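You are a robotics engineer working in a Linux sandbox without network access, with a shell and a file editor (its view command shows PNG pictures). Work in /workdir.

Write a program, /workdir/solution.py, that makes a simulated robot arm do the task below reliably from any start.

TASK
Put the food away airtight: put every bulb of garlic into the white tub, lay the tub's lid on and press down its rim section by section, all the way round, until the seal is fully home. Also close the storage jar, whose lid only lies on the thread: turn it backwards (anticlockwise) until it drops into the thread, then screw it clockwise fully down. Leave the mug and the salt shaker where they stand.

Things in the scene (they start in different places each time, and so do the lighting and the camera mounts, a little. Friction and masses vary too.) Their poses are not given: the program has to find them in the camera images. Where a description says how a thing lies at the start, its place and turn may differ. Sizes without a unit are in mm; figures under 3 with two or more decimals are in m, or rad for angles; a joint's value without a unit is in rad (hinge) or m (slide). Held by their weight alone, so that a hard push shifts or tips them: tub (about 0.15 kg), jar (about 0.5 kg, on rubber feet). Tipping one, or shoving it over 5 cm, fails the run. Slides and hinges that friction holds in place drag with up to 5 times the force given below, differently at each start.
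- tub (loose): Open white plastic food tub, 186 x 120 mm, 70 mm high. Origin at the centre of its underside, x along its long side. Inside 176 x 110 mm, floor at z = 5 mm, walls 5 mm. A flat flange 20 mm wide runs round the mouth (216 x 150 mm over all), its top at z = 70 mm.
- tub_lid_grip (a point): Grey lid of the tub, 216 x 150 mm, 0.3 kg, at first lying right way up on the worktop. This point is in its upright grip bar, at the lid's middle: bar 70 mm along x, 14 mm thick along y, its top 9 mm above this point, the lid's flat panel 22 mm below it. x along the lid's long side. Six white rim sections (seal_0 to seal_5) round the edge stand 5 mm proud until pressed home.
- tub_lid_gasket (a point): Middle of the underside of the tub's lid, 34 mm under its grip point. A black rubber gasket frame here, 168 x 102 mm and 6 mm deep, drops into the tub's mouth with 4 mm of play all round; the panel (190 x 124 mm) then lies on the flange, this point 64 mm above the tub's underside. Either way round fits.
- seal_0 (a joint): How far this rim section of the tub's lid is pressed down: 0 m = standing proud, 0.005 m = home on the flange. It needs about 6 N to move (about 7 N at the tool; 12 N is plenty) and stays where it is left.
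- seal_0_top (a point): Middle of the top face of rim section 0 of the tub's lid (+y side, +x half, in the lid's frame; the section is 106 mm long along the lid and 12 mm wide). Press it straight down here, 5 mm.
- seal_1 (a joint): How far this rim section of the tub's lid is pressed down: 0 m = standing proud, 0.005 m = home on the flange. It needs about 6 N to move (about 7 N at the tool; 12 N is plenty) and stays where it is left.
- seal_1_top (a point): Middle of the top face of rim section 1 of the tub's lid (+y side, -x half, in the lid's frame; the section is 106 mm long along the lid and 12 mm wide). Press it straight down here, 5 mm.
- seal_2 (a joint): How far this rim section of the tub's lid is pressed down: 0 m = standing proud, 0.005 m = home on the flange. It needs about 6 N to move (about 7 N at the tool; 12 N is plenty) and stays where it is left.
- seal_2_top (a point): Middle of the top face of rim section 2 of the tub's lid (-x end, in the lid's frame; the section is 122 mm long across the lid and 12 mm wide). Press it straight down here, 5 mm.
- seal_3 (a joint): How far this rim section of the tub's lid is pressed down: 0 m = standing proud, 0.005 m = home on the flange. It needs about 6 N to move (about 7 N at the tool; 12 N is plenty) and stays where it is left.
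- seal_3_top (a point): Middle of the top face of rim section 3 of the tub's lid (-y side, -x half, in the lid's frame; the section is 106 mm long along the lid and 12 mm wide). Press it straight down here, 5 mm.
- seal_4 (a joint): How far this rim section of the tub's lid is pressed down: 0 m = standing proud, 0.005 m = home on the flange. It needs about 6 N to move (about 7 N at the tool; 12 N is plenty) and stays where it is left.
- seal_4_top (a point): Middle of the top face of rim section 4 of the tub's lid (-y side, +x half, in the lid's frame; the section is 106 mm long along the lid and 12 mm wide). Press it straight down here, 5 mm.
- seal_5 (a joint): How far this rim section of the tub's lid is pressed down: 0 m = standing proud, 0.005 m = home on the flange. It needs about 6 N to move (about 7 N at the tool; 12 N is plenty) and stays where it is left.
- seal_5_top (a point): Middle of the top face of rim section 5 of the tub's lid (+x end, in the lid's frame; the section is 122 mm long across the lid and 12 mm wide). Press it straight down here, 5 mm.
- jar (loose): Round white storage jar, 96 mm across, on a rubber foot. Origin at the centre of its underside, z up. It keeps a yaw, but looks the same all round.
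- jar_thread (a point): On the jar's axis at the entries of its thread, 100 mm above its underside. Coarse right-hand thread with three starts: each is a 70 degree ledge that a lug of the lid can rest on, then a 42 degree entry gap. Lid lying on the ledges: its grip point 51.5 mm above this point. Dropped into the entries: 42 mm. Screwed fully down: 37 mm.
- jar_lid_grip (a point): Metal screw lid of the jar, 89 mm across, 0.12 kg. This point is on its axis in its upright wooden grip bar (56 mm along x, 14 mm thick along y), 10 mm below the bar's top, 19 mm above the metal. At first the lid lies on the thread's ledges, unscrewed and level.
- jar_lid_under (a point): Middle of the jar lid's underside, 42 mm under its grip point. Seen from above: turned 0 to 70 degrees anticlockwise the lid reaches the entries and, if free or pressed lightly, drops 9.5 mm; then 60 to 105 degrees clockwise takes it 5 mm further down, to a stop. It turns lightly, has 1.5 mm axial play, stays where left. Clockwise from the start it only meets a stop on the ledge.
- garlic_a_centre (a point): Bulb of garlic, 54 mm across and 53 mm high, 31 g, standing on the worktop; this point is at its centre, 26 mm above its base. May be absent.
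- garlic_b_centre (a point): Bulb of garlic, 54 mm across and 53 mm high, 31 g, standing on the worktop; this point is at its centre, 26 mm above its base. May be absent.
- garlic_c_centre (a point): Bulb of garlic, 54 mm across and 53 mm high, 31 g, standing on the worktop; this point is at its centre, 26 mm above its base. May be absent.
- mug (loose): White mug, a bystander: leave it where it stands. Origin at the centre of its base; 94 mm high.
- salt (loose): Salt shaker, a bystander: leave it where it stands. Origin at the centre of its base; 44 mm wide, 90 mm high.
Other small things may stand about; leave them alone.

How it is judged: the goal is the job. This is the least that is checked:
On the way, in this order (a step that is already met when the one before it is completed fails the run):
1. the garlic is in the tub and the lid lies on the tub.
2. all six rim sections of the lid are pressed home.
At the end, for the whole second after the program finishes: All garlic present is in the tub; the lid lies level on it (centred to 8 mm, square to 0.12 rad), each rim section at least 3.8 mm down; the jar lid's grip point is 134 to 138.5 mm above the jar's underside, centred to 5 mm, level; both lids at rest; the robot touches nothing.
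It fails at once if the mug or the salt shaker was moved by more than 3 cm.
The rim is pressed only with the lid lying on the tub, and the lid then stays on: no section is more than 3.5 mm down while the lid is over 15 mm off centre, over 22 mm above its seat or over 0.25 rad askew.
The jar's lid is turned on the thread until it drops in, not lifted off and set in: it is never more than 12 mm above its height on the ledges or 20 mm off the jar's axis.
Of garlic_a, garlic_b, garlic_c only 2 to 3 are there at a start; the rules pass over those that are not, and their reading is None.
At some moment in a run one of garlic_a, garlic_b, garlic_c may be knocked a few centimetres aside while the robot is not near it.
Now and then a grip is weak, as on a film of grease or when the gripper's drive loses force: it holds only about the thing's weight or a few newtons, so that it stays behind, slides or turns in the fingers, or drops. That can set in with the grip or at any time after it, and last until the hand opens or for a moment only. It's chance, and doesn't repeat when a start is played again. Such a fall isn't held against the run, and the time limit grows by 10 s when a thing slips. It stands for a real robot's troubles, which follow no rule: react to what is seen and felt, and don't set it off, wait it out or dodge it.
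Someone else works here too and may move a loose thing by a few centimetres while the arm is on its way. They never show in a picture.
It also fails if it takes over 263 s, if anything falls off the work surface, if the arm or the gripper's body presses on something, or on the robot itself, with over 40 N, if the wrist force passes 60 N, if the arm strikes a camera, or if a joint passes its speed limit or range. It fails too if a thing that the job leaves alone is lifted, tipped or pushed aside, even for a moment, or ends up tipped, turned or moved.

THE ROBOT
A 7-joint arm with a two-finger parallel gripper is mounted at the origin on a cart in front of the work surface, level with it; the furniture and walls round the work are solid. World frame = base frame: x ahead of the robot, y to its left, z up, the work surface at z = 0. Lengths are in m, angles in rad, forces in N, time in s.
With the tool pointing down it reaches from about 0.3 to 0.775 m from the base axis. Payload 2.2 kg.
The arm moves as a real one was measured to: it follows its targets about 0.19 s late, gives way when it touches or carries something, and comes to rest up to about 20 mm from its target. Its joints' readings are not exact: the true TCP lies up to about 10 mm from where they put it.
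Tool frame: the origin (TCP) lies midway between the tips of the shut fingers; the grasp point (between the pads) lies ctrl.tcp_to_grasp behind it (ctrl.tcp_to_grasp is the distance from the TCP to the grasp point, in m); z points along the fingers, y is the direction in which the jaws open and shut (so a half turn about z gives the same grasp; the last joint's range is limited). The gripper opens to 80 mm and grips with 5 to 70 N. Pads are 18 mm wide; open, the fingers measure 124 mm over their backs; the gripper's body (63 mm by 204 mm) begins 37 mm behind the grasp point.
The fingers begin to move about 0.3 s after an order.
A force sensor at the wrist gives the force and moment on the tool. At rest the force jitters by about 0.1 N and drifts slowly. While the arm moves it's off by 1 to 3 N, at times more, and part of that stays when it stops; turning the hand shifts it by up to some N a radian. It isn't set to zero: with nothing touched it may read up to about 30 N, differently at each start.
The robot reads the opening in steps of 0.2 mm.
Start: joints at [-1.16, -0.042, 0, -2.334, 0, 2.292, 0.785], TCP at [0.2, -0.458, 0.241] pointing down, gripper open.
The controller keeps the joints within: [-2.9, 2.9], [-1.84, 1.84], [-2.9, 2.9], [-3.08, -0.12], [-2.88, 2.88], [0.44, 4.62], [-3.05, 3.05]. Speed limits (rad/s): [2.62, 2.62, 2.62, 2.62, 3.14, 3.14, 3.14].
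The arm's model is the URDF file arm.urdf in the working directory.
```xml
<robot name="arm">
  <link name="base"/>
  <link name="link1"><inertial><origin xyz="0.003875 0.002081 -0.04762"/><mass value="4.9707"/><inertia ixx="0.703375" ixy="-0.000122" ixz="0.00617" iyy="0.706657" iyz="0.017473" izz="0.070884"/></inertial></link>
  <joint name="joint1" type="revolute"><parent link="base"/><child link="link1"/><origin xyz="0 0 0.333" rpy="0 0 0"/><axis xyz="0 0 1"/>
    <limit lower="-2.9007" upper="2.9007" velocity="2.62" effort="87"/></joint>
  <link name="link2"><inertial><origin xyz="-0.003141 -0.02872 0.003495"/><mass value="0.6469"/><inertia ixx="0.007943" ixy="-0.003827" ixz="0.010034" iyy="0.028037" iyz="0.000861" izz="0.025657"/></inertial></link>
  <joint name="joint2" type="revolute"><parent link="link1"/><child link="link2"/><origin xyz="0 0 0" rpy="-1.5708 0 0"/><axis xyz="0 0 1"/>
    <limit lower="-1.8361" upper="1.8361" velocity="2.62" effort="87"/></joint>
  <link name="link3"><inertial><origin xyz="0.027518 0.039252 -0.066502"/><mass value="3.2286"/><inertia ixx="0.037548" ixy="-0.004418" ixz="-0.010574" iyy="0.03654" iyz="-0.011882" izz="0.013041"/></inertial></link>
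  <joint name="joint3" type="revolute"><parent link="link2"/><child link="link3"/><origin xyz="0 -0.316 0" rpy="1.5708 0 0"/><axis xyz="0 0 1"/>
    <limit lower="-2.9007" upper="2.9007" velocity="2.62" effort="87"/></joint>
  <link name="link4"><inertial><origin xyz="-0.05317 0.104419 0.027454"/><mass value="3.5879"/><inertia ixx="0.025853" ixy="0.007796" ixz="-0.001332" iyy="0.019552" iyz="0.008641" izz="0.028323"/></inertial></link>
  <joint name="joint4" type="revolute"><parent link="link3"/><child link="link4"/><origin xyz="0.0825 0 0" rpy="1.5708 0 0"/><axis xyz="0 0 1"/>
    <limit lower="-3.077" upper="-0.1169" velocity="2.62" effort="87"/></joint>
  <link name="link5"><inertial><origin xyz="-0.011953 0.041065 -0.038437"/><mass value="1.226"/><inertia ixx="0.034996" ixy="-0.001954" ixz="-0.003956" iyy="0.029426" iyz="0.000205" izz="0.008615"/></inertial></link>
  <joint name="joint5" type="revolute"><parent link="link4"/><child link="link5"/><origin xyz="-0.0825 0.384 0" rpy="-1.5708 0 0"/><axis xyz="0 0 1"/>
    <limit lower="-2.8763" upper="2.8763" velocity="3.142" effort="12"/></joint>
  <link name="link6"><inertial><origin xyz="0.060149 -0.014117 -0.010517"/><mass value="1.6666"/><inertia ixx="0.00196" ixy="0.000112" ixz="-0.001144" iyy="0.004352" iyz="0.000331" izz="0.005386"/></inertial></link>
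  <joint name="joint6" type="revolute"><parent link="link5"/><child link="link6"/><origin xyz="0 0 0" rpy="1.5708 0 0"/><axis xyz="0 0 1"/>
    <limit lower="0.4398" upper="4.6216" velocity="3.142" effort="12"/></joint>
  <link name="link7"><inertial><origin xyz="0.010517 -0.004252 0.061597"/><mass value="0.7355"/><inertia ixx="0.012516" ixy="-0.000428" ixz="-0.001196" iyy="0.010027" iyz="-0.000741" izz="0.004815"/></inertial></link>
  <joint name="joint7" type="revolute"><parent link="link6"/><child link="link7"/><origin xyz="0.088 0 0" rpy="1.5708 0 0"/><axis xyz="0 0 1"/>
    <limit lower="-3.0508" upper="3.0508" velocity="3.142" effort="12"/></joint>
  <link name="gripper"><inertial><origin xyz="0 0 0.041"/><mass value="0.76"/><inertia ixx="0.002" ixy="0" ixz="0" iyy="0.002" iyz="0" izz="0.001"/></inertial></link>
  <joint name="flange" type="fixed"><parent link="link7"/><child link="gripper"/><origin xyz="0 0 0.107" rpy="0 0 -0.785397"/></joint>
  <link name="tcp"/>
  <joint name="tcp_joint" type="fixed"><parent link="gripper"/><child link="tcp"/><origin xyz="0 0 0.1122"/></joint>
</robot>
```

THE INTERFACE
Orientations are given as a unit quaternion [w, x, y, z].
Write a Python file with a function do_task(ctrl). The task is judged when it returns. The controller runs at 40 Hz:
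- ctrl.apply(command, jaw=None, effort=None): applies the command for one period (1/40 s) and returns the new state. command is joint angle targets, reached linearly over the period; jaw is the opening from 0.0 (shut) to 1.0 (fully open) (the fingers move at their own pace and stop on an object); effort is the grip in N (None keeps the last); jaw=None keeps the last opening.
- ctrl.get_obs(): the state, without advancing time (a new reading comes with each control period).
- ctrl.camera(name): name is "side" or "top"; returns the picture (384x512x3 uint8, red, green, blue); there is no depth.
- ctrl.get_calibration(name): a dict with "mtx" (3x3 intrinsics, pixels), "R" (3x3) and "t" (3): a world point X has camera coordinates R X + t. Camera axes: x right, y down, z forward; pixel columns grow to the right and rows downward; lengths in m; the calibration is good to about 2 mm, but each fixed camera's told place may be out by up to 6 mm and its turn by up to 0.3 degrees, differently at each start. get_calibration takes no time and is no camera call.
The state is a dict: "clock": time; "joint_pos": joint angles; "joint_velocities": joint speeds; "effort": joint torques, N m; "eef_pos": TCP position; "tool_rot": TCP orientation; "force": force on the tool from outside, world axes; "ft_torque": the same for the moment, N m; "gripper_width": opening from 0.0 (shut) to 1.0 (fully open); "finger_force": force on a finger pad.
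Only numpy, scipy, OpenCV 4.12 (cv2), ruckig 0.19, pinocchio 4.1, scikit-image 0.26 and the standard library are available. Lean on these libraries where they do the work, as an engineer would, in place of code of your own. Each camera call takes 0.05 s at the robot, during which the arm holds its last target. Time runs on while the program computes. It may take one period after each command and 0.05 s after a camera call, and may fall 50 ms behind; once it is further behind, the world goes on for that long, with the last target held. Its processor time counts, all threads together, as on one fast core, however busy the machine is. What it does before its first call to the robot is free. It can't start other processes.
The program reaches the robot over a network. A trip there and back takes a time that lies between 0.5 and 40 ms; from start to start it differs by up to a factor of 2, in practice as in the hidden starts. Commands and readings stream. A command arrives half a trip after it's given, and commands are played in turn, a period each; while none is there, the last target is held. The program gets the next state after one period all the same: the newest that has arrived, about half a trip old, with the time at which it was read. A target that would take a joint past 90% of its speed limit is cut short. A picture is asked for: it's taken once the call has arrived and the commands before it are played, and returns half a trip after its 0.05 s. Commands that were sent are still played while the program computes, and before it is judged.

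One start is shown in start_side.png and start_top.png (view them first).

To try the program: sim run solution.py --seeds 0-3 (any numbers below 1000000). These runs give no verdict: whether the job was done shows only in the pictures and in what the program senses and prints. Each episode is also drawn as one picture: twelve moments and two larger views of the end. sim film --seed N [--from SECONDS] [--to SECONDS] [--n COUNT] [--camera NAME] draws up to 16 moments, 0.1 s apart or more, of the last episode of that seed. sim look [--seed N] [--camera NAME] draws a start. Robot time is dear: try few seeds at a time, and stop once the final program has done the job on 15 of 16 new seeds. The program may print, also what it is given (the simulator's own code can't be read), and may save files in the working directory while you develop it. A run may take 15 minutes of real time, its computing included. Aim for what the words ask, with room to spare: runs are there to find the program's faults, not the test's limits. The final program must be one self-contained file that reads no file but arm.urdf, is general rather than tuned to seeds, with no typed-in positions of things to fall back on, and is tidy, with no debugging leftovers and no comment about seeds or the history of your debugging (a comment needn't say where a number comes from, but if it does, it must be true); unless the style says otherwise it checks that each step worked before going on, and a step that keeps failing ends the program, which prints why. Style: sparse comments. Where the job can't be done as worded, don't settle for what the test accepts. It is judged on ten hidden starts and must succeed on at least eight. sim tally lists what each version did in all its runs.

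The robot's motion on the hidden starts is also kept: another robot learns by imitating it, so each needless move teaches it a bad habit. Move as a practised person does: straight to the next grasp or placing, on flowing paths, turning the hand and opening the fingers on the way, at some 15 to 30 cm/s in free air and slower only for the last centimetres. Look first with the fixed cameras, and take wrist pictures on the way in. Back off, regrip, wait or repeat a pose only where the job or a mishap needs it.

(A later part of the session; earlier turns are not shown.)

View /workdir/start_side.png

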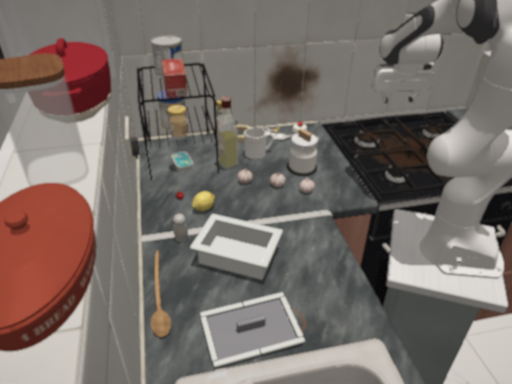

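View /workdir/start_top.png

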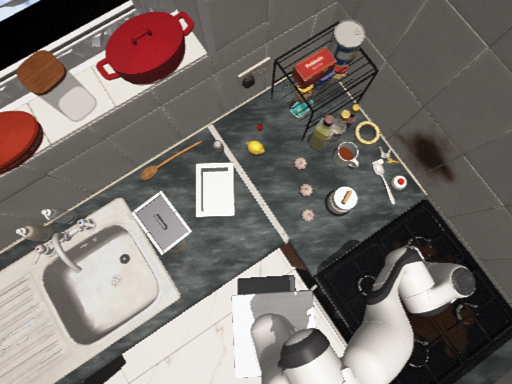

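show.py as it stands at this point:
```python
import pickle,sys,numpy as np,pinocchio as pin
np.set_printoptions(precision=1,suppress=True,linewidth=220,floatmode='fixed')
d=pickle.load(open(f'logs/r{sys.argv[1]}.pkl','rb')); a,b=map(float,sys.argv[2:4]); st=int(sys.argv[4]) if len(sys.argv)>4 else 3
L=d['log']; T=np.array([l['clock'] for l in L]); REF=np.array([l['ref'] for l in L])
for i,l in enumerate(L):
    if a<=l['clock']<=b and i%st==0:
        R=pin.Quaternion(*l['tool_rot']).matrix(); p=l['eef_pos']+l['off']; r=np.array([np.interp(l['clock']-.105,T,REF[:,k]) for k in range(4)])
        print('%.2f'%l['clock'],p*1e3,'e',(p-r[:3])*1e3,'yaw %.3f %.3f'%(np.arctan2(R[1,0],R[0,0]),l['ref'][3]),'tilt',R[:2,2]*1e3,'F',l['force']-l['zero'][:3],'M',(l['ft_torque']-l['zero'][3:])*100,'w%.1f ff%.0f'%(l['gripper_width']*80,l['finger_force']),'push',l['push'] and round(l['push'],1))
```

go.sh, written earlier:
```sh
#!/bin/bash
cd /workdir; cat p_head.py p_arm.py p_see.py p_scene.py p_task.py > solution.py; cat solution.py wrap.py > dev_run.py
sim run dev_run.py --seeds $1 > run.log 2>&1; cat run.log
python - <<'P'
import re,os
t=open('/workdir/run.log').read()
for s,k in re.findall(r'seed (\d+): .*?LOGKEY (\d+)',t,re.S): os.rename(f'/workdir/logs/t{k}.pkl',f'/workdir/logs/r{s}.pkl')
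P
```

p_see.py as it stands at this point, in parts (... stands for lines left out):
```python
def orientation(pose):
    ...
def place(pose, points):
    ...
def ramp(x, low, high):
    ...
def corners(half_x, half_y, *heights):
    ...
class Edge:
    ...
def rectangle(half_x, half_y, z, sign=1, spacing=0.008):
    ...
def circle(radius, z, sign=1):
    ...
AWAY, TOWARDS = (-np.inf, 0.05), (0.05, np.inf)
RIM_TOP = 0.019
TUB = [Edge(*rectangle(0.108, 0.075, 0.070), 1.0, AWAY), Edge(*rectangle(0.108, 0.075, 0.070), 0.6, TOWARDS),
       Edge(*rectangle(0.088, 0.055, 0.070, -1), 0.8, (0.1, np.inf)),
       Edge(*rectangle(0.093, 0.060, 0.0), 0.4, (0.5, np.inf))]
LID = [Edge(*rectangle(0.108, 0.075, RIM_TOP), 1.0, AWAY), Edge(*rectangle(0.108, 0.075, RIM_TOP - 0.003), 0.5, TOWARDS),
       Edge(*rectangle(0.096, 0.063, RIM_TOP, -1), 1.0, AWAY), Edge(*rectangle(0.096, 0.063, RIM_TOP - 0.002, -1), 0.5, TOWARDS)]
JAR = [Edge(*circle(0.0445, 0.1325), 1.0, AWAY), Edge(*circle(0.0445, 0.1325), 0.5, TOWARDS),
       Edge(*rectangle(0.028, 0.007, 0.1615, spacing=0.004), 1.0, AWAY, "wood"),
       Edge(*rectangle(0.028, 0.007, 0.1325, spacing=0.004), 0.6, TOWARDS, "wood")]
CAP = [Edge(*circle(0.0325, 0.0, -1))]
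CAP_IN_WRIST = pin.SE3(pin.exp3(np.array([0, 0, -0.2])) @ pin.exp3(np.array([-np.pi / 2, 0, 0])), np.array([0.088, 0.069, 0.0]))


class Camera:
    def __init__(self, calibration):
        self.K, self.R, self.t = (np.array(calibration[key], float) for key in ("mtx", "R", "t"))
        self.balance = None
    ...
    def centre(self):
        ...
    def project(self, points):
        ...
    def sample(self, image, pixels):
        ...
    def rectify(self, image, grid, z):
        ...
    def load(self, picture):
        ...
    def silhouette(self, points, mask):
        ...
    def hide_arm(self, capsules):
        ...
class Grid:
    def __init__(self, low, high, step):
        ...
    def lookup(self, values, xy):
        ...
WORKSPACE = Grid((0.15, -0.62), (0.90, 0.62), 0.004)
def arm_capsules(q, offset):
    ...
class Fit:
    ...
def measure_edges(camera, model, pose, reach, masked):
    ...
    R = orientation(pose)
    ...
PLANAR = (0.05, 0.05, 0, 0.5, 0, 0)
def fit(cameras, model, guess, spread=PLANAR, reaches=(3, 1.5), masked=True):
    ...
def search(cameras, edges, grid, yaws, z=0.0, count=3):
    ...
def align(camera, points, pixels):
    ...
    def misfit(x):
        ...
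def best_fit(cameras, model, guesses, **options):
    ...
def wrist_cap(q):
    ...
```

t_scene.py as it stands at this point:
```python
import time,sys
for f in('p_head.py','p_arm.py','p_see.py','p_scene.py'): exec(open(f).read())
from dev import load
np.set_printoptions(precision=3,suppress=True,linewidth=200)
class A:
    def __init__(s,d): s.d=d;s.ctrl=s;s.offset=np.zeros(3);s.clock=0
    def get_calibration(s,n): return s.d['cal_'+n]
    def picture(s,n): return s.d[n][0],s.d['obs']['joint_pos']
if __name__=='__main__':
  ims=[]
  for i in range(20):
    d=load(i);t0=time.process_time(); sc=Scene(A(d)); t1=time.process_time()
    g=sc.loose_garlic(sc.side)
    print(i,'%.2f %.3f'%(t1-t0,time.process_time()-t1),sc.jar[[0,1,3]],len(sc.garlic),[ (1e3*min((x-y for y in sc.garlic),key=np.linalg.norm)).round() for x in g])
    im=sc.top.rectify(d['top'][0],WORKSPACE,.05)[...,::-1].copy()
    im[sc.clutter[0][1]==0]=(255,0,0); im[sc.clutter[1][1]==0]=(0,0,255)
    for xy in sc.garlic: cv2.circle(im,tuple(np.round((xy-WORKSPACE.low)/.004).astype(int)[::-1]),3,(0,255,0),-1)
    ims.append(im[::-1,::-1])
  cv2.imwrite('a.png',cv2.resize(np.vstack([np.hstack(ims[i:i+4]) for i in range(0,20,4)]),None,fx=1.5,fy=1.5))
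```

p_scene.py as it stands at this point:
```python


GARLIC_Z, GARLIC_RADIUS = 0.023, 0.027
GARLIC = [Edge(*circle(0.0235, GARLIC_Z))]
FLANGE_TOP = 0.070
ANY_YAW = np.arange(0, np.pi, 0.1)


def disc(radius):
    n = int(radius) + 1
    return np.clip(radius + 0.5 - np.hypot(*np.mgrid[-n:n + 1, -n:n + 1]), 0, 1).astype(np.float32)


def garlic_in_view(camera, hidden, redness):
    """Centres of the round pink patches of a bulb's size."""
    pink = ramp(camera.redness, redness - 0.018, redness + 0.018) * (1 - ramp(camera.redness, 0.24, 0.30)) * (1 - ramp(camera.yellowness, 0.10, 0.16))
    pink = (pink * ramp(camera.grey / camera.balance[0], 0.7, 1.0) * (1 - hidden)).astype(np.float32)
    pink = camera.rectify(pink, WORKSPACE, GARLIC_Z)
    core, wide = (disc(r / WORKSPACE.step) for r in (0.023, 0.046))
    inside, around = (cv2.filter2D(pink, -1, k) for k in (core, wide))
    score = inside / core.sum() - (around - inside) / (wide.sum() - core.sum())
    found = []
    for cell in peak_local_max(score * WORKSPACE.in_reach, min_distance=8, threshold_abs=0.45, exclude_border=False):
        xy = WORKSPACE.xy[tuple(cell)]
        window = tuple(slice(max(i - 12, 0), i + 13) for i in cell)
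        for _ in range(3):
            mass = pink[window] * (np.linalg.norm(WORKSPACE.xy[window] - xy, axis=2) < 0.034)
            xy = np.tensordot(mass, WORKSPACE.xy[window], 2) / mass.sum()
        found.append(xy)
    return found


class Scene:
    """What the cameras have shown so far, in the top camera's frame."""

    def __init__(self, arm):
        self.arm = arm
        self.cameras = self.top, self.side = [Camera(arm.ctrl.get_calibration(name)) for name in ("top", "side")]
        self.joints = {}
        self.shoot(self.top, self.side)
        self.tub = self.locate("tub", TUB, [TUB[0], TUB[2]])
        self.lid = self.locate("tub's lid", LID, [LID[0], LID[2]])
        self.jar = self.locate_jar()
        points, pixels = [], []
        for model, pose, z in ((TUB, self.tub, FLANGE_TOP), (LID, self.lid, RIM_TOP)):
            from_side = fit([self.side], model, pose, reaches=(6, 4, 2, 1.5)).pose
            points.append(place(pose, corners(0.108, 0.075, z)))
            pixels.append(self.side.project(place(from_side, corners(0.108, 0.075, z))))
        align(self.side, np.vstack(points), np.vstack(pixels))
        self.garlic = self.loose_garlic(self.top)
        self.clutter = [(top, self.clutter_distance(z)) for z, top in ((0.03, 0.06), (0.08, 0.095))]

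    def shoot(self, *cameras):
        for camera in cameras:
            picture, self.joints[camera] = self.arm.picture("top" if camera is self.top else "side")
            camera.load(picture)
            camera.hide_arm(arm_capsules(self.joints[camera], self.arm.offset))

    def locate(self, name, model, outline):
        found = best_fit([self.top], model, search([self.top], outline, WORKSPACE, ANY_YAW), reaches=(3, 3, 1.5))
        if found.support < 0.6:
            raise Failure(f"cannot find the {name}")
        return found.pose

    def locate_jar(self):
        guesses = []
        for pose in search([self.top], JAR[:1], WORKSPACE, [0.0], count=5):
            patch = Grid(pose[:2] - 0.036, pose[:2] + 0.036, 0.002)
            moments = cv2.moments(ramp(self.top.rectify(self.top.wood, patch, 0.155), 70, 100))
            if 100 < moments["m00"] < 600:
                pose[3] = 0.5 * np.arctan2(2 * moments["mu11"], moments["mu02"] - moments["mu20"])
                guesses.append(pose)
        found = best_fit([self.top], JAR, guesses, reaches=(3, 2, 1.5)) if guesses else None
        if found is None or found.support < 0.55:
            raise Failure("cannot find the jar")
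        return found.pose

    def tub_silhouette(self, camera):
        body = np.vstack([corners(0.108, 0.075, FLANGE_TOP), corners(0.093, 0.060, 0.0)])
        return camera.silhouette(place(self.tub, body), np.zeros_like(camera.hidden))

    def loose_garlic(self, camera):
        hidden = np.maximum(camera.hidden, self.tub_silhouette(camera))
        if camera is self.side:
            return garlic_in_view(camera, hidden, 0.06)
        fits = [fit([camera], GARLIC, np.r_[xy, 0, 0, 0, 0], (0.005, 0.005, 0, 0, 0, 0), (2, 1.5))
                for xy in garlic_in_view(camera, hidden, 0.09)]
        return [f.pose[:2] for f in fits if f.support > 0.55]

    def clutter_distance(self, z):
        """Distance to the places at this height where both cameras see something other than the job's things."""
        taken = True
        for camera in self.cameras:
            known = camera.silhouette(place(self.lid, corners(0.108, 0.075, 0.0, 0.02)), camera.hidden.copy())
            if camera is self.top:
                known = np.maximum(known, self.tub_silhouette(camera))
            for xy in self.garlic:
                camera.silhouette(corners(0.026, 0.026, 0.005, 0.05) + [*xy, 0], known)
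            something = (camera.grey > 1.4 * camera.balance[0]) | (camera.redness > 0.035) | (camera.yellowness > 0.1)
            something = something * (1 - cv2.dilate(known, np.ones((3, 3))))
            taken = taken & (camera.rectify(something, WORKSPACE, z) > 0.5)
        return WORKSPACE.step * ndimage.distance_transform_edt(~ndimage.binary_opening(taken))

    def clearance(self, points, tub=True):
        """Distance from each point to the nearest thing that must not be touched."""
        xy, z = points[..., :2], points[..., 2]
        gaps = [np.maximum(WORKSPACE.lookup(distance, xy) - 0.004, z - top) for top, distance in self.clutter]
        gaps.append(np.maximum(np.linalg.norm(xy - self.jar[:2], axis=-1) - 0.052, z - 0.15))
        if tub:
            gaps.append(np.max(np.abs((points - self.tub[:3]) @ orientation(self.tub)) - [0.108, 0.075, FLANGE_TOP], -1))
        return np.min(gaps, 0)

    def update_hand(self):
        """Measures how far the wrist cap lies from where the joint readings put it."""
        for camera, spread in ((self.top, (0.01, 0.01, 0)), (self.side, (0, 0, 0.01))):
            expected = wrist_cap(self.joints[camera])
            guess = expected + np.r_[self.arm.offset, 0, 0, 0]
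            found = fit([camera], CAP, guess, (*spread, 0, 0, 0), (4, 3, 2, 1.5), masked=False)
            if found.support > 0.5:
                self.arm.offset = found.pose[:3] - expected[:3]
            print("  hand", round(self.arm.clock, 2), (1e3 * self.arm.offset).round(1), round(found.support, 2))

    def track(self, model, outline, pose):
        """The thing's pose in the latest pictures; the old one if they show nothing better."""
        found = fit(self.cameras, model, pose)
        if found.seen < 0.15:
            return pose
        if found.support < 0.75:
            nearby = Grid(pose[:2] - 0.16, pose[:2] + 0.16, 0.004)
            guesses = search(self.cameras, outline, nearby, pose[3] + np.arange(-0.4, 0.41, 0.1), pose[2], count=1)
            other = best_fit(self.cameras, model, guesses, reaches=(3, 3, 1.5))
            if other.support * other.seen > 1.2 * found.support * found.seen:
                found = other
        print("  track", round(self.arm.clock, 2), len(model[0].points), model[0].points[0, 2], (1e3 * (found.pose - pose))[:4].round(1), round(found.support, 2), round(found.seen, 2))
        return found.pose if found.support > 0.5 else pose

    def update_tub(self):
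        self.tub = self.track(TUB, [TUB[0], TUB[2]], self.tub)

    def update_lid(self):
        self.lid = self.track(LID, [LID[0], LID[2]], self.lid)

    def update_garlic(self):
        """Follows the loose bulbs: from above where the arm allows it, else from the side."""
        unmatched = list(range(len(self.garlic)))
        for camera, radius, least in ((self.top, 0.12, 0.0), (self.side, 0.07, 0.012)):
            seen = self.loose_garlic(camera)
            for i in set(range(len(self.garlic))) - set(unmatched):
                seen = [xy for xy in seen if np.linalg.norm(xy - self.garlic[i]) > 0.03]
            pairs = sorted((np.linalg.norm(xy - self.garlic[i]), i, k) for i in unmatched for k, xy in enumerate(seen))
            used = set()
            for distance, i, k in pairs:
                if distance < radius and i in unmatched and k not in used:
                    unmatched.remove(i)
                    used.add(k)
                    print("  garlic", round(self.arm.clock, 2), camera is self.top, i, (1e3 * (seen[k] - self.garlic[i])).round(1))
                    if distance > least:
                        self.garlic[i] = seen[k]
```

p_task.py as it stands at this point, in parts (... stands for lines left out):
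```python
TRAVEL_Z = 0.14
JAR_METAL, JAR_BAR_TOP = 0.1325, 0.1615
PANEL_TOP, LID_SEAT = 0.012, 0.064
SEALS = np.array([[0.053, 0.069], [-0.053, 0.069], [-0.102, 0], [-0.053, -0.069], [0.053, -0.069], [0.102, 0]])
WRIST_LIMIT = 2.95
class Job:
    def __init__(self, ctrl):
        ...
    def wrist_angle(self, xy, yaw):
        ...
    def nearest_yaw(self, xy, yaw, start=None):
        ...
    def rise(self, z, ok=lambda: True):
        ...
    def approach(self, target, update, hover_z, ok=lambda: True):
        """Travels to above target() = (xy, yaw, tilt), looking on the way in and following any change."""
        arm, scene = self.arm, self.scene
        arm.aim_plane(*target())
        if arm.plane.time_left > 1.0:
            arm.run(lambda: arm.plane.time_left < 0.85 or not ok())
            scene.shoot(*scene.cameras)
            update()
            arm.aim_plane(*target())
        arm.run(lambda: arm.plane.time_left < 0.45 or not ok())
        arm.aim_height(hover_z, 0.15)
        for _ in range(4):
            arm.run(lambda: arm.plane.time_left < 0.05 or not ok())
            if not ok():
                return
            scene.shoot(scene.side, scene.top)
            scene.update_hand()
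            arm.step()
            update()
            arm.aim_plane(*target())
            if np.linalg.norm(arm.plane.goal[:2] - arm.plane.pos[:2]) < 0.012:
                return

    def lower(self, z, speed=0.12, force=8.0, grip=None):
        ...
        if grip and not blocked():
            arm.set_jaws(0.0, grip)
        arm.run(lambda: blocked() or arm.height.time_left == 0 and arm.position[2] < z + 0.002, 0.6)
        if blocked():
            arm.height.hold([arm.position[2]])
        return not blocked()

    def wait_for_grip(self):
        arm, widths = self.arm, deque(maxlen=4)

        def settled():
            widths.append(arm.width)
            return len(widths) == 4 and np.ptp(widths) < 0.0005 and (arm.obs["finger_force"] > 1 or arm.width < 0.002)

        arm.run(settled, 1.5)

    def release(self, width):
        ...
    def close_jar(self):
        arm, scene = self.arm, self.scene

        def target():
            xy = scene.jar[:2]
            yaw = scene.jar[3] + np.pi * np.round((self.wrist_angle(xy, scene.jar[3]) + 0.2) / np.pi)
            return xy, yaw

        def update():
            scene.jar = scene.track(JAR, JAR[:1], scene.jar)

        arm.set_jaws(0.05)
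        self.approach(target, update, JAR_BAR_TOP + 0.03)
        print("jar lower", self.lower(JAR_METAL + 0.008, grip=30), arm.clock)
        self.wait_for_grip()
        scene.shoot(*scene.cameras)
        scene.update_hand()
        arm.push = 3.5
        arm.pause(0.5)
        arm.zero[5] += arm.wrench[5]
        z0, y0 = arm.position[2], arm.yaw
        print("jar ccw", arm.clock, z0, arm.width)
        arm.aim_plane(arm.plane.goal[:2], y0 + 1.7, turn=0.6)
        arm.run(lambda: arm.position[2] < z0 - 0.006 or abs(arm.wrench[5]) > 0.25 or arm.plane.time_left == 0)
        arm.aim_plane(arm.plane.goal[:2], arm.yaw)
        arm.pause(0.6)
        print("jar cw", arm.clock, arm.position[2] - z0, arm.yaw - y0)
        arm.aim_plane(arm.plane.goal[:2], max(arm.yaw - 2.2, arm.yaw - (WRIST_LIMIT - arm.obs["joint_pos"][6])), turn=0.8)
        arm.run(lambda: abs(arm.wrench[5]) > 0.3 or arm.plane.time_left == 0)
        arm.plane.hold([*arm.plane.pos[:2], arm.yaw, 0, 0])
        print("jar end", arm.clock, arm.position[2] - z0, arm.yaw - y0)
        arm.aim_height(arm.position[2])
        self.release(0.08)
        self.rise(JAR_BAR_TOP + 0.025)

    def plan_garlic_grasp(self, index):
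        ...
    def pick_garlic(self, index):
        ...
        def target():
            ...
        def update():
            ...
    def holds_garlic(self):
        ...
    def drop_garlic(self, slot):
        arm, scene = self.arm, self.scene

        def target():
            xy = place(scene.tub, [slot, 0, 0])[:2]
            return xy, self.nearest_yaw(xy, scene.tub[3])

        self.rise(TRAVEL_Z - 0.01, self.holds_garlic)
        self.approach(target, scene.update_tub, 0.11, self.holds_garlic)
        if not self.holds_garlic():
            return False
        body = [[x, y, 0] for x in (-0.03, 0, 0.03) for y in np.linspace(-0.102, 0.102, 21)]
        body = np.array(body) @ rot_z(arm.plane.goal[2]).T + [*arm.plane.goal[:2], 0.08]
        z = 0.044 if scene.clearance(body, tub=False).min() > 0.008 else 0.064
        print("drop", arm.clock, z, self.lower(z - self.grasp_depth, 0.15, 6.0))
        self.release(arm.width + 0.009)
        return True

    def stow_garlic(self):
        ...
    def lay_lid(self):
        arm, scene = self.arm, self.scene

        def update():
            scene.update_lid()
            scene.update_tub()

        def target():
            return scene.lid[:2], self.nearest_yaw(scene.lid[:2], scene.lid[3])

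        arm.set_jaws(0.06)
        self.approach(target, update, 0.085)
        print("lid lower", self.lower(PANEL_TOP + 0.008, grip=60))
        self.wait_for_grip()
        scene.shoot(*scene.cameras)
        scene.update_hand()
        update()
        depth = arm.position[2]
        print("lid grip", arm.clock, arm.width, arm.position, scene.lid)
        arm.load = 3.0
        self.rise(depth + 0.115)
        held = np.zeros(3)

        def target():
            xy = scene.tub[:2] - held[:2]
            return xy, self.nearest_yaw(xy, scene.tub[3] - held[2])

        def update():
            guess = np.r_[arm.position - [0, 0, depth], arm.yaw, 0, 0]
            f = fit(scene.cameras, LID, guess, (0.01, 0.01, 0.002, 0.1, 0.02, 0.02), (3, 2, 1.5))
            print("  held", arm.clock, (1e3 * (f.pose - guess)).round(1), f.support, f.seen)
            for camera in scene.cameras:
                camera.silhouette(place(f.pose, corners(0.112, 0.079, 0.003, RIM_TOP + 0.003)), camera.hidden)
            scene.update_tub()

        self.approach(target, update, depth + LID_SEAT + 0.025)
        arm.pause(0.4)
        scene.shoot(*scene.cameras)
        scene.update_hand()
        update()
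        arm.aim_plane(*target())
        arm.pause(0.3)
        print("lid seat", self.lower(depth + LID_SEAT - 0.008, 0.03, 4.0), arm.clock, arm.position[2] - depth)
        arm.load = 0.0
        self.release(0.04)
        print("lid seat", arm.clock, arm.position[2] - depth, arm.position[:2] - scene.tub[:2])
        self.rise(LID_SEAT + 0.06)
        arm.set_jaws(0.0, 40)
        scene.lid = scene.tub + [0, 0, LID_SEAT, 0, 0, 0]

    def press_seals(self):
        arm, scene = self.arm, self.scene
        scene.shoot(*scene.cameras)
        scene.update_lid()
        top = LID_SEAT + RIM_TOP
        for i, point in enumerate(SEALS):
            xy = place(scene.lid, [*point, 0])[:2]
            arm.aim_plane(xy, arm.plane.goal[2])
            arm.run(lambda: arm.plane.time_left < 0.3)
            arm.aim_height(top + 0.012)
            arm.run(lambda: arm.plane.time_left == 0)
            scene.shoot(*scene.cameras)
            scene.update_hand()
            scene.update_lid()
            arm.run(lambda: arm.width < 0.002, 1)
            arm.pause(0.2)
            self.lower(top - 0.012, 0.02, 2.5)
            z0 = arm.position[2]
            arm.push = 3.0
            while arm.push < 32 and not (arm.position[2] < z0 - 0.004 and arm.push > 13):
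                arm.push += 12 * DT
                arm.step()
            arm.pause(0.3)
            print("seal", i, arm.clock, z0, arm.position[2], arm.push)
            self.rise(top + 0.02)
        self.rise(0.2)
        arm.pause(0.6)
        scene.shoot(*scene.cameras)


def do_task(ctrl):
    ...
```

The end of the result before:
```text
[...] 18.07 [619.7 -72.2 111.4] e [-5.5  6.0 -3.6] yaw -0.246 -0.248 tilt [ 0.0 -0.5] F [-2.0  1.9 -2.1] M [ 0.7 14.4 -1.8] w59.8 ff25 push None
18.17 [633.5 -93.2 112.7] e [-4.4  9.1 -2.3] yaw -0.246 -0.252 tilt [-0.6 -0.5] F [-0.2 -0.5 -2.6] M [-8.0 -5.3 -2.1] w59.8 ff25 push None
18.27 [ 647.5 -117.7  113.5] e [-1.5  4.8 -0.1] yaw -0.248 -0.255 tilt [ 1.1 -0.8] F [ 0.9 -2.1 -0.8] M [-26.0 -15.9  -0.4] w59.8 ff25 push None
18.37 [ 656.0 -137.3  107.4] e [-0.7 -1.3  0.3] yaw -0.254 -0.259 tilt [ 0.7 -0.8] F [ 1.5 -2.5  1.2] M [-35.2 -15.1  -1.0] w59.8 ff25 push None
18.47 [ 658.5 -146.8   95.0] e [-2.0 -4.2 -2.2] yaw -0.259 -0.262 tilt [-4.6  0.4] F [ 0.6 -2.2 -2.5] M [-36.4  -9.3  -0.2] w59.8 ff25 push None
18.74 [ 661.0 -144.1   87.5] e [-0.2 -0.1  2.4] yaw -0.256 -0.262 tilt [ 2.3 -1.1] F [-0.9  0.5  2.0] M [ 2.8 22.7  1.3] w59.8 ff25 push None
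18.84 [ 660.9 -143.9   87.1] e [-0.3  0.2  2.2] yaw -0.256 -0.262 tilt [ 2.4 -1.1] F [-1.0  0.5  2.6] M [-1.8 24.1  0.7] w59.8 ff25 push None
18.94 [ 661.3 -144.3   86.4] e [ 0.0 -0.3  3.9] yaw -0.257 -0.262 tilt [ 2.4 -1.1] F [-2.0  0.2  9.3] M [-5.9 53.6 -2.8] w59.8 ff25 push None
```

```bash
cd /workdir; python - <<'E'
s=open('p_see.py').read()
s=s.replace("[0.088, 0.069, 0.0]","[0.088, 0.077, 0.0]")
open('p_see.py','w').write(s)
s=open('p_scene.py').read()
a=s.index("        for camera, spread in ((self.top, (0.01");b=s.index("    def track(")
s=s[:a]+'''        expected = wrist_cap(self.joints[self.top])
        guess = expected + np.r_[self.arm.offset, 0, 0, 0]
        found = fit([self.top], CAP, guess, (0.01, 0.01, 0, 0, 0, 0), (4, 3, 2, 1.5), masked=False)
        if found.support > 0.55:
            self.arm.offset = found.pose[:3] - expected[:3]
        print("  hand", round(self.arm.clock, 2), (1e3 * self.arm.offset).round(1), round(found.support, 2))

'''+s[b:]
open('p_scene.py','w').write(s)
s=open('p_task.py').read()
s=s.replace("arm.run(lambda: arm.plane.time_left < 0.05 or not ok())","arm.run(lambda: arm.plane.time_left < 0.25 or not ok())")
s=s.replace("""            if np.linalg.norm(arm.plane.goal[:2] - arm.plane.pos[:2]) < 0.012:""","""            if arm.plane.time_left < 0.7:""")
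s=s.replace('''    def wait_for_grip(self):''','''    def touch(self, z, margin, force=3.5, speed=0.03):
        """Goes down to a surface expected at z and rests on it; False if it is not within the margin."""
        arm = self.arm
        if arm.height.pos[0] > z + margin + 0.006:
            arm.tare()
            arm.aim_height(z + margin, 0.15)
            arm.run(lambda: arm.height.time_left < 0.14 or arm.wrench[2] > 8)
        if arm.wrench[2] < 8:
            arm.tare()
            arm.aim_height(z - margin - 0.003, speed)
            arm.run(lambda: arm.wrench[2] > force or arm.height.time_left == 0)
        touched = arm.wrench[2] > force
        if touched:
            arm.push = 3.0
        return touched and arm.position[2] < z + margin + 0.003

    def feel_height(self, z):
        """The fingertips rest on a surface of known height: corrects the hand's offset with it."""
        arm = self.arm
        arm.offset[2] = arm.eased_offset[2] = z - arm.obs["eef_pos"][2]
        self.scene.update_hand()

    def wait_for_grip(self):''')
s=s.replace('''            scene.jar = scene.track(JAR, JAR[:1], scene.jar)
''','''            scene.track(JAR, JAR[:1], scene.jar)
''')
a=s.index('        print("jar lower"');b=s.index("        arm.plane.hold([*arm.plane.pos[:2], arm.yaw, 0, 0])")
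s=s[:a]+'''        print("jar touch", self.touch(JAR_METAL, 0.009), arm.clock)
        self.feel_height(JAR_METAL)
        arm.set_jaws(0.0, 30)
        scene.shoot(*scene.cameras)
        scene.update_hand()
        self.wait_for_grip()
        arm.zero[5] += arm.wrench[5]
        z0, y0 = arm.position[2], arm.yaw
        print("jar ccw", arm.clock, z0, arm.width)
        arm.aim_plane(arm.plane.goal[:2], y0 + 1.7, turn=0.8)
        arm.run(lambda: arm.position[2] < z0 - 0.002 or abs(arm.wrench[5]) > 0.25 or arm.plane.time_left == 0)
        y1 = arm.yaw
        arm.aim_plane(arm.plane.goal[:2], arm.plane.pos[2])
        arm.run(lambda: arm.position[2] < z0 - 0.008, 1.0)
        print("jar cw", arm.clock, arm.position[2] - z0, arm.yaw - y0)
        arm.aim_plane(arm.plane.goal[:2], max(y1 - 1.6, arm.yaw - (WRIST_LIMIT - arm.obs["joint_pos"][6])), turn=1.0)
        arm.run(lambda: abs(arm.wrench[5]) > 0.3 or arm.plane.time_left == 0)
'''+s[b:]
s=s.replace("z = 0.044 if","z = 0.052 if").replace("self.release(arm.width + 0.009)","self.release(arm.width + 0.006)")
s=s.replace('''        print("lid lower", self.lower(PANEL_TOP + 0.008, grip=60))
        self.wait_for_grip()
        scene.shoot(*scene.cameras)
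        scene.update_hand()
        update()
''','''        print("lid touch", self.touch(PANEL_TOP, 0.005), arm.position)
        arm.set_jaws(0.0, 60)
        self.feel_height(PANEL_TOP)
        scene.shoot(*scene.cameras)
        scene.update_hand()
        update()
        self.wait_for_grip()
''')
s=s.replace('''print("lid seat", self.lower(depth + LID_SEAT - 0.008, 0.03, 4.0), arm.clock, arm.position[2] - depth)
        arm.load = 0.0''','''print("lid seat", self.touch(depth + LID_SEAT, 0.008), arm.clock, arm.position[2] - depth)
        arm.pause(0.4)
        arm.aim_height(arm.position[2])
        arm.load = 0.0''')
s=s.replace("self.lower(top - 0.012, 0.02, 2.5)","self.touch(top, 0.008, 2.5, 0.015)")
open('p_task.py','w').write(s)
E
./go.sh 0-1
```

```text
seed 0: ran (66.15 s, 0.66 s of it while the program computed)
  peaks (forces smoothed over 0.04 s; joint_speed as a share of its limit): {'wrist_N': 17.76, 'joint_speed': 0.71}; upsets: ['garlic_a knocked at 64.1 s']
  printed:
      track 1.62 40 0.1325 [ 0.2 -0.1  0.   5.8] 0.6 1.0
      hand 2.24 [0.8 3.2 0. ] 1.0
      track 2.27 40 0.1325 [   3.6   -2.7    0.  -147. ] 0.6 0.49
    jar touch True 3.2917
      hand 3.29 [ 1.4  1.6 -5.1] 0.98
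      hand 3.51 [ 0.9  0.9 -5.1] 1.0
    jar ccw 3.5833 0.13288903890381276 0.049990559006211174
    jar cw 4.7583 -0.00846671282248096 0.7058760224484776
    jar end 6.8583 -0.014660793946291134 -1.070297987894684
      grasp {'xy': array([ 0.53450086, -0.16126039]), 'tub': array([0.44224057, 0.17558976]), 'grasp': (np.float64(0.0), array([0., 0.]), np.float64(0.011676553324153023))}
      track 8.13 90 0.07 [-0.   0.7  0.   1.6] 0.95 1.0
      garlic 8.13 True 0 [-0. -0.]
      garlic 8.13 True 2 [0.  0.1]
      garlic 8.13 False 1 [-1.1  4.7]
      hand 8.75 [ 1.2 -0.1 -5.1] 1.0
      track 8.78 90 0.07 [-0.   0.   0.  -0.4] 0.96 1.0
      garlic 8.78 True 2 [-0.   0.1]
      garlic 8.78 False 1 [0.7 3.2]
      garlic 8.78 False 0 [-0.6  4.5]
    garlic width 10.45 0.050548074534161484
      track 12.07 90 0.07 [ 0.2  1.   0.  -1.9] 0.87 0.9
      hand 12.69 [ 2.9 -1.5 -5.1] 1.0
      track 12.72 90 0.07 [-0.8 -1.9  0.   4. ] 0.5 0.44
    drop 12.7167 0.052 True
      grasp {'xy': array([ 0.6612391 , -0.14400827]), 'tub': array([0.44237199, 0.17736537]), 'grasp': (np.float64(-0.26179938779915), array([0., 0.]), np.float64(0.013741195971561426))}
      track 15.57 90 0.07 [-0.2 -0.2  0.   2.9] 0.83 0.85
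      garlic 15.57 True 1 [ 0.1 -0. ]
      garlic 15.57 False 0 [-0.4  4.9]
      hand 16.19 [ 0.2 -0.1 -5.1] 0.97
      track 16.22 90 0.07 [ 0.  -0.9  0.  -0.4] 0.95 1.0
      garlic 16.22 False 0 [0.1 3.4]
      garlic 16.22 False 1 [-1.8  6. ]
    garlic width 17.7167 0.05091975155279503
      track 19.68 90 0.07 [ 0.   1.   0.  -5.6] 0.83 0.81
      hand 20.33 [ 2.4 -1.3 -5.1] 0.92
      track 20.36 90 0.07 [ 0.1 -1.   0.   4.4] 0.92 0.64
    drop 20.3583 0.052 True
      grasp {'xy': array([ 0.4487317 , -0.13087871]), 'tub': array([0.44234482, 0.17622833]), 'grasp': (np.float64(1.1780972450961724), array([-0.,  0.]), np.float64(0.008504375707790272))}
      track 23.1 90 0.07 [ 0.1  1.   0.  -0.1] 0.87 0.89
      garlic 23.1 True 0 [0. 0.]
      hand 23.73 [-0.3 -0.5 -5.1] 0.8
      track 23.75 90 0.07 [-0.2 -0.9  0.   1.8] 0.96 1.0
      garlic 23.75 False 0 [0.8 2.9]
    garlic width 25.25 0.051105590062111794
      track 26.79 90 0.07 [ 0.2  0.8  0.  -4.2] 0.87 0.94
      hand 27.42 [ 2.2 -1.1 -5.1] 0.92
      track 27.44 90 0.07 [-0.1 -1.4  0.   8.5] 0.78 0.55
    drop 27.4417 0.052 True
      track 29.83 90 0.019 [-0.1 -0.7  0.   1.6] 1.0 0.89
      track 29.83 90 0.07 [ 0.3 -0.2  0.  -6.3] 0.71 0.45
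      hand 30.46 [ 3.5 -2.7 -5.1] 1.0
      track 30.48 90 0.019 [-0.  -0.4  0.   0.2] 0.98 0.58
      track 30.48 90 0.07 [-0.1  0.8  0.   1.2] 0.79 0.56
    lid touch True [0.55570104 0.36482712 0.01341083]
      hand 31.81 [ 3.9 -2.2 -6.5] 1.0
      hand 32.03 [ 3.4 -2.9 -6.5] 0.84
      track 32.03 90 0.019 [0.1 0.1 0.  3.2] 1.0 0.44
      track 32.03 90 0.07 [-0.2 -1.   0.  -5.2] 0.81 0.43
    lid grip 32.1583 0.05965416149068323 [0.55535022 0.36448717 0.01218558] [0.55663878 0.36634628 0.         2.4864408  0.         0.        ]
      held 33.4 [-3.9  3.3  0.1 55.4 -1.3  2.1] 0.20173922765858565 0.4540229885057471
      track 33.4 90 0.07 [ 0.   0.4  0.  -2.5] 0.87 0.41
      hand 34.02 [ 2.6 -1.6 -6.5] 0.88
      held 34.05 [-5.2 -1.4  0.4  4.7  2.4  1.2] 0.2522700769195229 0.424408014571949
      hand 34.67 [ 2.7 -1.4 -6.5] 0.92
      held 34.6667 [-6.7 -1.8 -0.3 -9.4 -2.7 -0. ] 0.23840251823759262 0.5019157088122606
    lid seat False 36.3417 0.05500837381384555
    lid seat 37.1667 0.05265840011261961 [-1.23053199e-03  2.10015267e-05]
      track 37.72 90 0.019 [-3.3  2.3  0.  -8.4] 0.41 0.53
      hand 38.71 [ 1.6 -1.4 -6.5] 0.78
      track 38.71 90 0.019 [-1.4  0.4  0.   0.3] 0.4 0.77
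    seal 0 41.7083 0.0721485016728799 0.0669510136962022 13.20000000000001
      hand 43.08 [ 2.2 -1.  -6.5] 0.92
      track 43.08 90 0.019 [-4.   1.6  0.   6.6] 0.45 0.59
    seal 1 46.0833 0.07251447496982336 0.06763429599773914 13.20000000000001
      hand 47.35 [ 2.8 -1.5 -6.5] 1.0
      track 47.35 90 0.019 [-3.2  2.7  0.  14.2] 0.34 0.43
    seal 2 50.35 0.07262013121545309 0.0682840226104297 13.20000000000001
      hand 51.62 [ 2.9 -1.9 -6.5] 0.85
      track 51.62 90 0.019 [ 3.  11.3  0.  -2.9] 0.3 0.41
    seal 3 54.625 0.0726492169793688 0.06815400340364498 13.20000000000001
      hand 55.98 [ 3.1 -1.8 -6.5] 0.82
      track 55.98 90 0.019 [-2.   1.2  0.  19.8] 0.36 0.63
    seal 4 58.975 0.07277502960342999 0.06744567399910507 13.20000000000001
      hand 60.24 [ 2.9 -1.8 -6.5] 0.78
      track 60.24 90 0.019 [ 0.7  2.3  0.  -2.6] 0.43 0.66
    seal 5 63.2417 0.07278202141688789 0.06686619402631876 13.20000000000001
    LOGKEY 05157426
seed 1: ran (58.8 s, 0.74 s of it while the program computed)
  peaks (forces smoothed over 0.04 s; joint_speed as a share of its limit): {'wrist_N': 26.17, 'joint_speed': 0.71}; upsets: ['garlic_b knocked at 56.8 s']
  printed:
      track 2.22 40 0.1325 [ 0.1 11.5  0.  49.5] 0.63 0.76
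      hand 2.81 [-6.5  8.5  0. ] 0.98
      track 2.83 40 0.1325 [ 2.7  7.6  0.  98.5] 0.72 0.47
    jar touch True 4.1583
      hand 4.16 [-6.9 10.2  4.9] 0.98
      hand 4.35 [-6.6 11.8  4.9] 0.98
    jar ccw 4.975 0.13275984382500727 0.013752049689440993
    jar cw 8.45 0.00022021787548820448 1.560915807396838
    jar end 10.575 -0.0042318629894434745 -0.026576016448558448
      grasp {'xy': array([ 0.41992809, -0.13365954]), 'tub': array([0.43472437, 0.11066608]), 'grasp': (np.float64(0.6544984694978735), array([-0.,  0.]), np.float64(0.011234235641965205))}
      track 11.71 90 0.07 [-0.1  0.4  0.  -0.8] 0.93 1.0
      garlic 11.71 True 1 [0.1 0. ]
      garlic 11.71 True 0 [-0.1  0.2]
      hand 12.3 [-7.4  6.   4.9] 0.82
      track 12.32 90 0.07 [-0.1  0.1  0.  -0.2] 0.9 0.97
      garlic 12.32 True 1 [-0. -0.]
      garlic 12.32 False 0 [0.2 4.6]
    garlic width 14.0 0.050548074534161484
      track 15.27 90 0.07 [ 0.1  0.1  0.  -0.6] 0.91 0.9
      hand 15.86 [-5.8  3.1  4.9] 0.78
      track 15.88 90 0.07 [ 0.1  0.5  0.  -9.1] 0.87 0.69
    drop 15.8833 0.052 True
      grasp {'xy': array([ 0.66490253, -0.11202025]), 'tub': array([0.43472346, 0.11170521]), 'grasp': (np.float64(-0.1308996938995748), array([0., 0.]), np.float64(0.012350982972681605))}
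      track 18.68 90 0.07 [-0.2  2.1  0.  -8.3] 0.83 0.75
      garlic 18.68 True 0 [-0. -0.]
      hand 19.27 [-11.4   8.2   4.9] 0.87
      track 19.29 90 0.07 [-0.8 -0.2  0.   1.6] 0.83 1.0
      garlic 19.29 False 0 [-2.2  7.3]
    garlic width 20.7667 0.05129142857142857
      track 22.26 90 0.07 [ 0.7  0.2  0.  -1.7] 0.82 0.75
      hand 22.85 [-6.8  3.3  4.9] 1.0
      track 22.88 90 0.07 [ 0.5 -0.3  0.  -1.9] 0.78 0.5
    drop 22.875 0.052 True
      track 25.32 90 0.019 [ 0.2 -0.3  0.   1.2] 1.0 0.81
      track 25.32 90 0.07 [-1.1  1.9  0.  18.2] 0.73 0.44
      hand 25.91 [-7.8 -0.4  4.9] 0.97
      track 25.93 90 0.019 [-0.1  0.   0.  -2. ] 0.96 0.54
      track 25.93 90 0.07 [ 0.2 -0.   0.  -2.8] 0.95 0.57
    lid touch False [0.51066895 0.30602107 0.02224876]
      hand 26.73 [-6.   2.  -5.4] 0.97
      hand 26.92 [-5.9  2.9 -5.4] 1.0
      track 26.92 90 0.019 [ 0.3  0.4  0.  -2.7] 0.98 0.43
      track 26.92 90 0.07 [ 0.1 -0.5  0.  -0.5] 0.98 0.47
    lid grip 27.6417 0.013566211180124224 [0.51134714 0.30627998 0.01205301] [0.51212637 0.30635114 0.         2.67347494 0.         0.        ]
      held 28.8083 [  2.7  -0.8   0.  -62.1  -0.8   2.1] 0.36832655507784623 0.5229885057471264
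      track 28.81 90 0.07 [-0.1  0.3  0.   0.6] 0.93 0.43
      hand 29.4 [-4.6  4.9 -5.4] 0.88
      held 29.425 [  5.7   0.3   1.4 -34.1   0.6 -15.4] 0.44725401361903394 0.5996376811594203
      track 29.43 90 0.07 [ 24.4 -39.2   0.  348. ] 0.44 0.27
      hand 30.02 [-5.5  4.2 -5.4] 0.92
      held 30.0167 [  1.9   2.6   1.1   7.    6.5 -11.9] 0.8818958196958873 0.5960144927536232
    lid seat True 31.4167 0.06306275316561268
    lid seat 32.2167 0.06360445219620064 [ 5.60183373e-04 -9.30784130e-05]
      track 32.68 90 0.019 [2.7 2.8 0.  4.3] 0.9 0.58
      hand 33.67 [-5.4  3.6 -5.4] 1.0
      track 33.67 90 0.019 [ -0.8   1.1   0.  -10.4] 0.75 0.49
    seal 0 36.375 0.08239726044629886 0.07666456781107266 17.10000000000002
      hand 37.64 [-4.9  3.7 -5.4] 0.92
      track 37.64 90 0.019 [0.2 0.4 0.  3.1] 0.78 0.69
    seal 1 40.4167 0.08141423686876394 0.07580285521943386 17.10000000000002
      hand 41.61 [-5.3  4.  -5.4] 0.82
      track 41.61 90 0.019 [ 0.6  0.9  0.  -6.7] 0.73 0.71
    seal 2 44.4083 0.08100133322175382 0.07569583918031303 17.40000000000002
      hand 45.6 [-5.6  4.6 -5.4] 0.92
      track 45.6 90 0.019 [ 0.1  0.3  0.  -3.9] 0.74 0.69
    seal 3 48.35 0.08133435887509047 0.07598162569778029 17.10000000000002
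      hand 49.61 [-6.3  4.8 -5.4] 0.92
      track 49.61 90 0.019 [-0.2  4.1  0.  10.4] 0.68 0.49
    seal 4 52.1833 0.08229109546903134 0.0768583793869188 16.200000000000017
      hand 53.4 [-6.2  4.  -5.4] 1.0
      track 53.4 90 0.019 [-2.5 -0.3  0.  -0.3] 0.71 0.41
    seal 5 55.975 0.08285100437191242 0.07731790191783305 16.200000000000017
    LOGKEY 04624907
seed 0 drawn, picture: /workdir/pics/film_24_0.png
seed 1 drawn, picture: /workdir/pics/film_24_1.png
2 run
```

View /workdir/pics/film_24_0.png

View /workdir/pics/film_24_1.png

```bash
cd /workdir; python show.py 1 2.8 11.2 4; echo; python show.py 1 25.9 28.5 4;  python show.py 1 29.5 36.8 3
```

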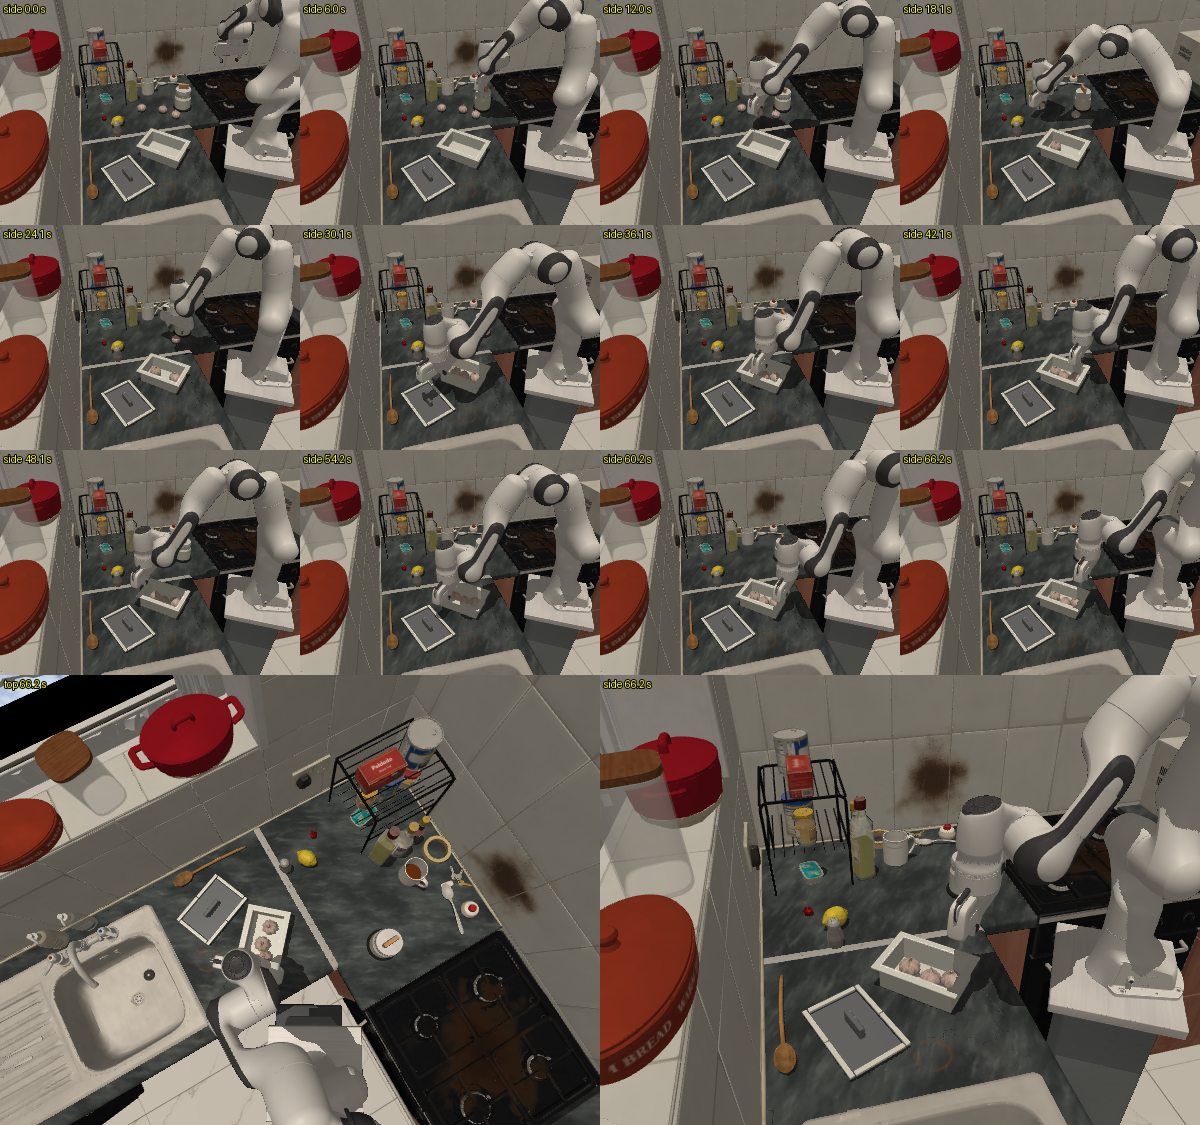

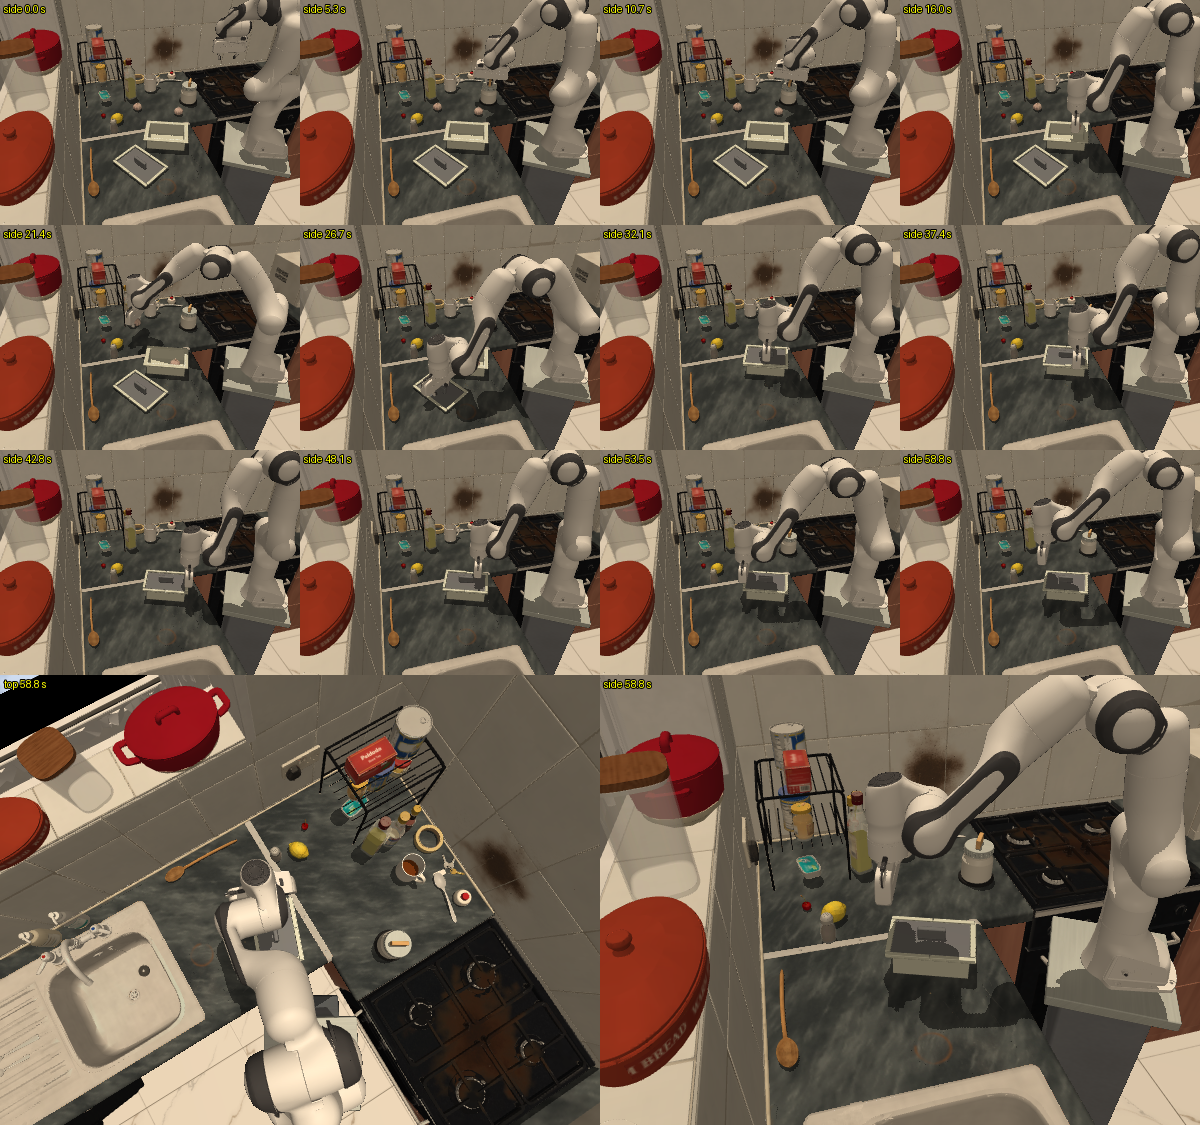

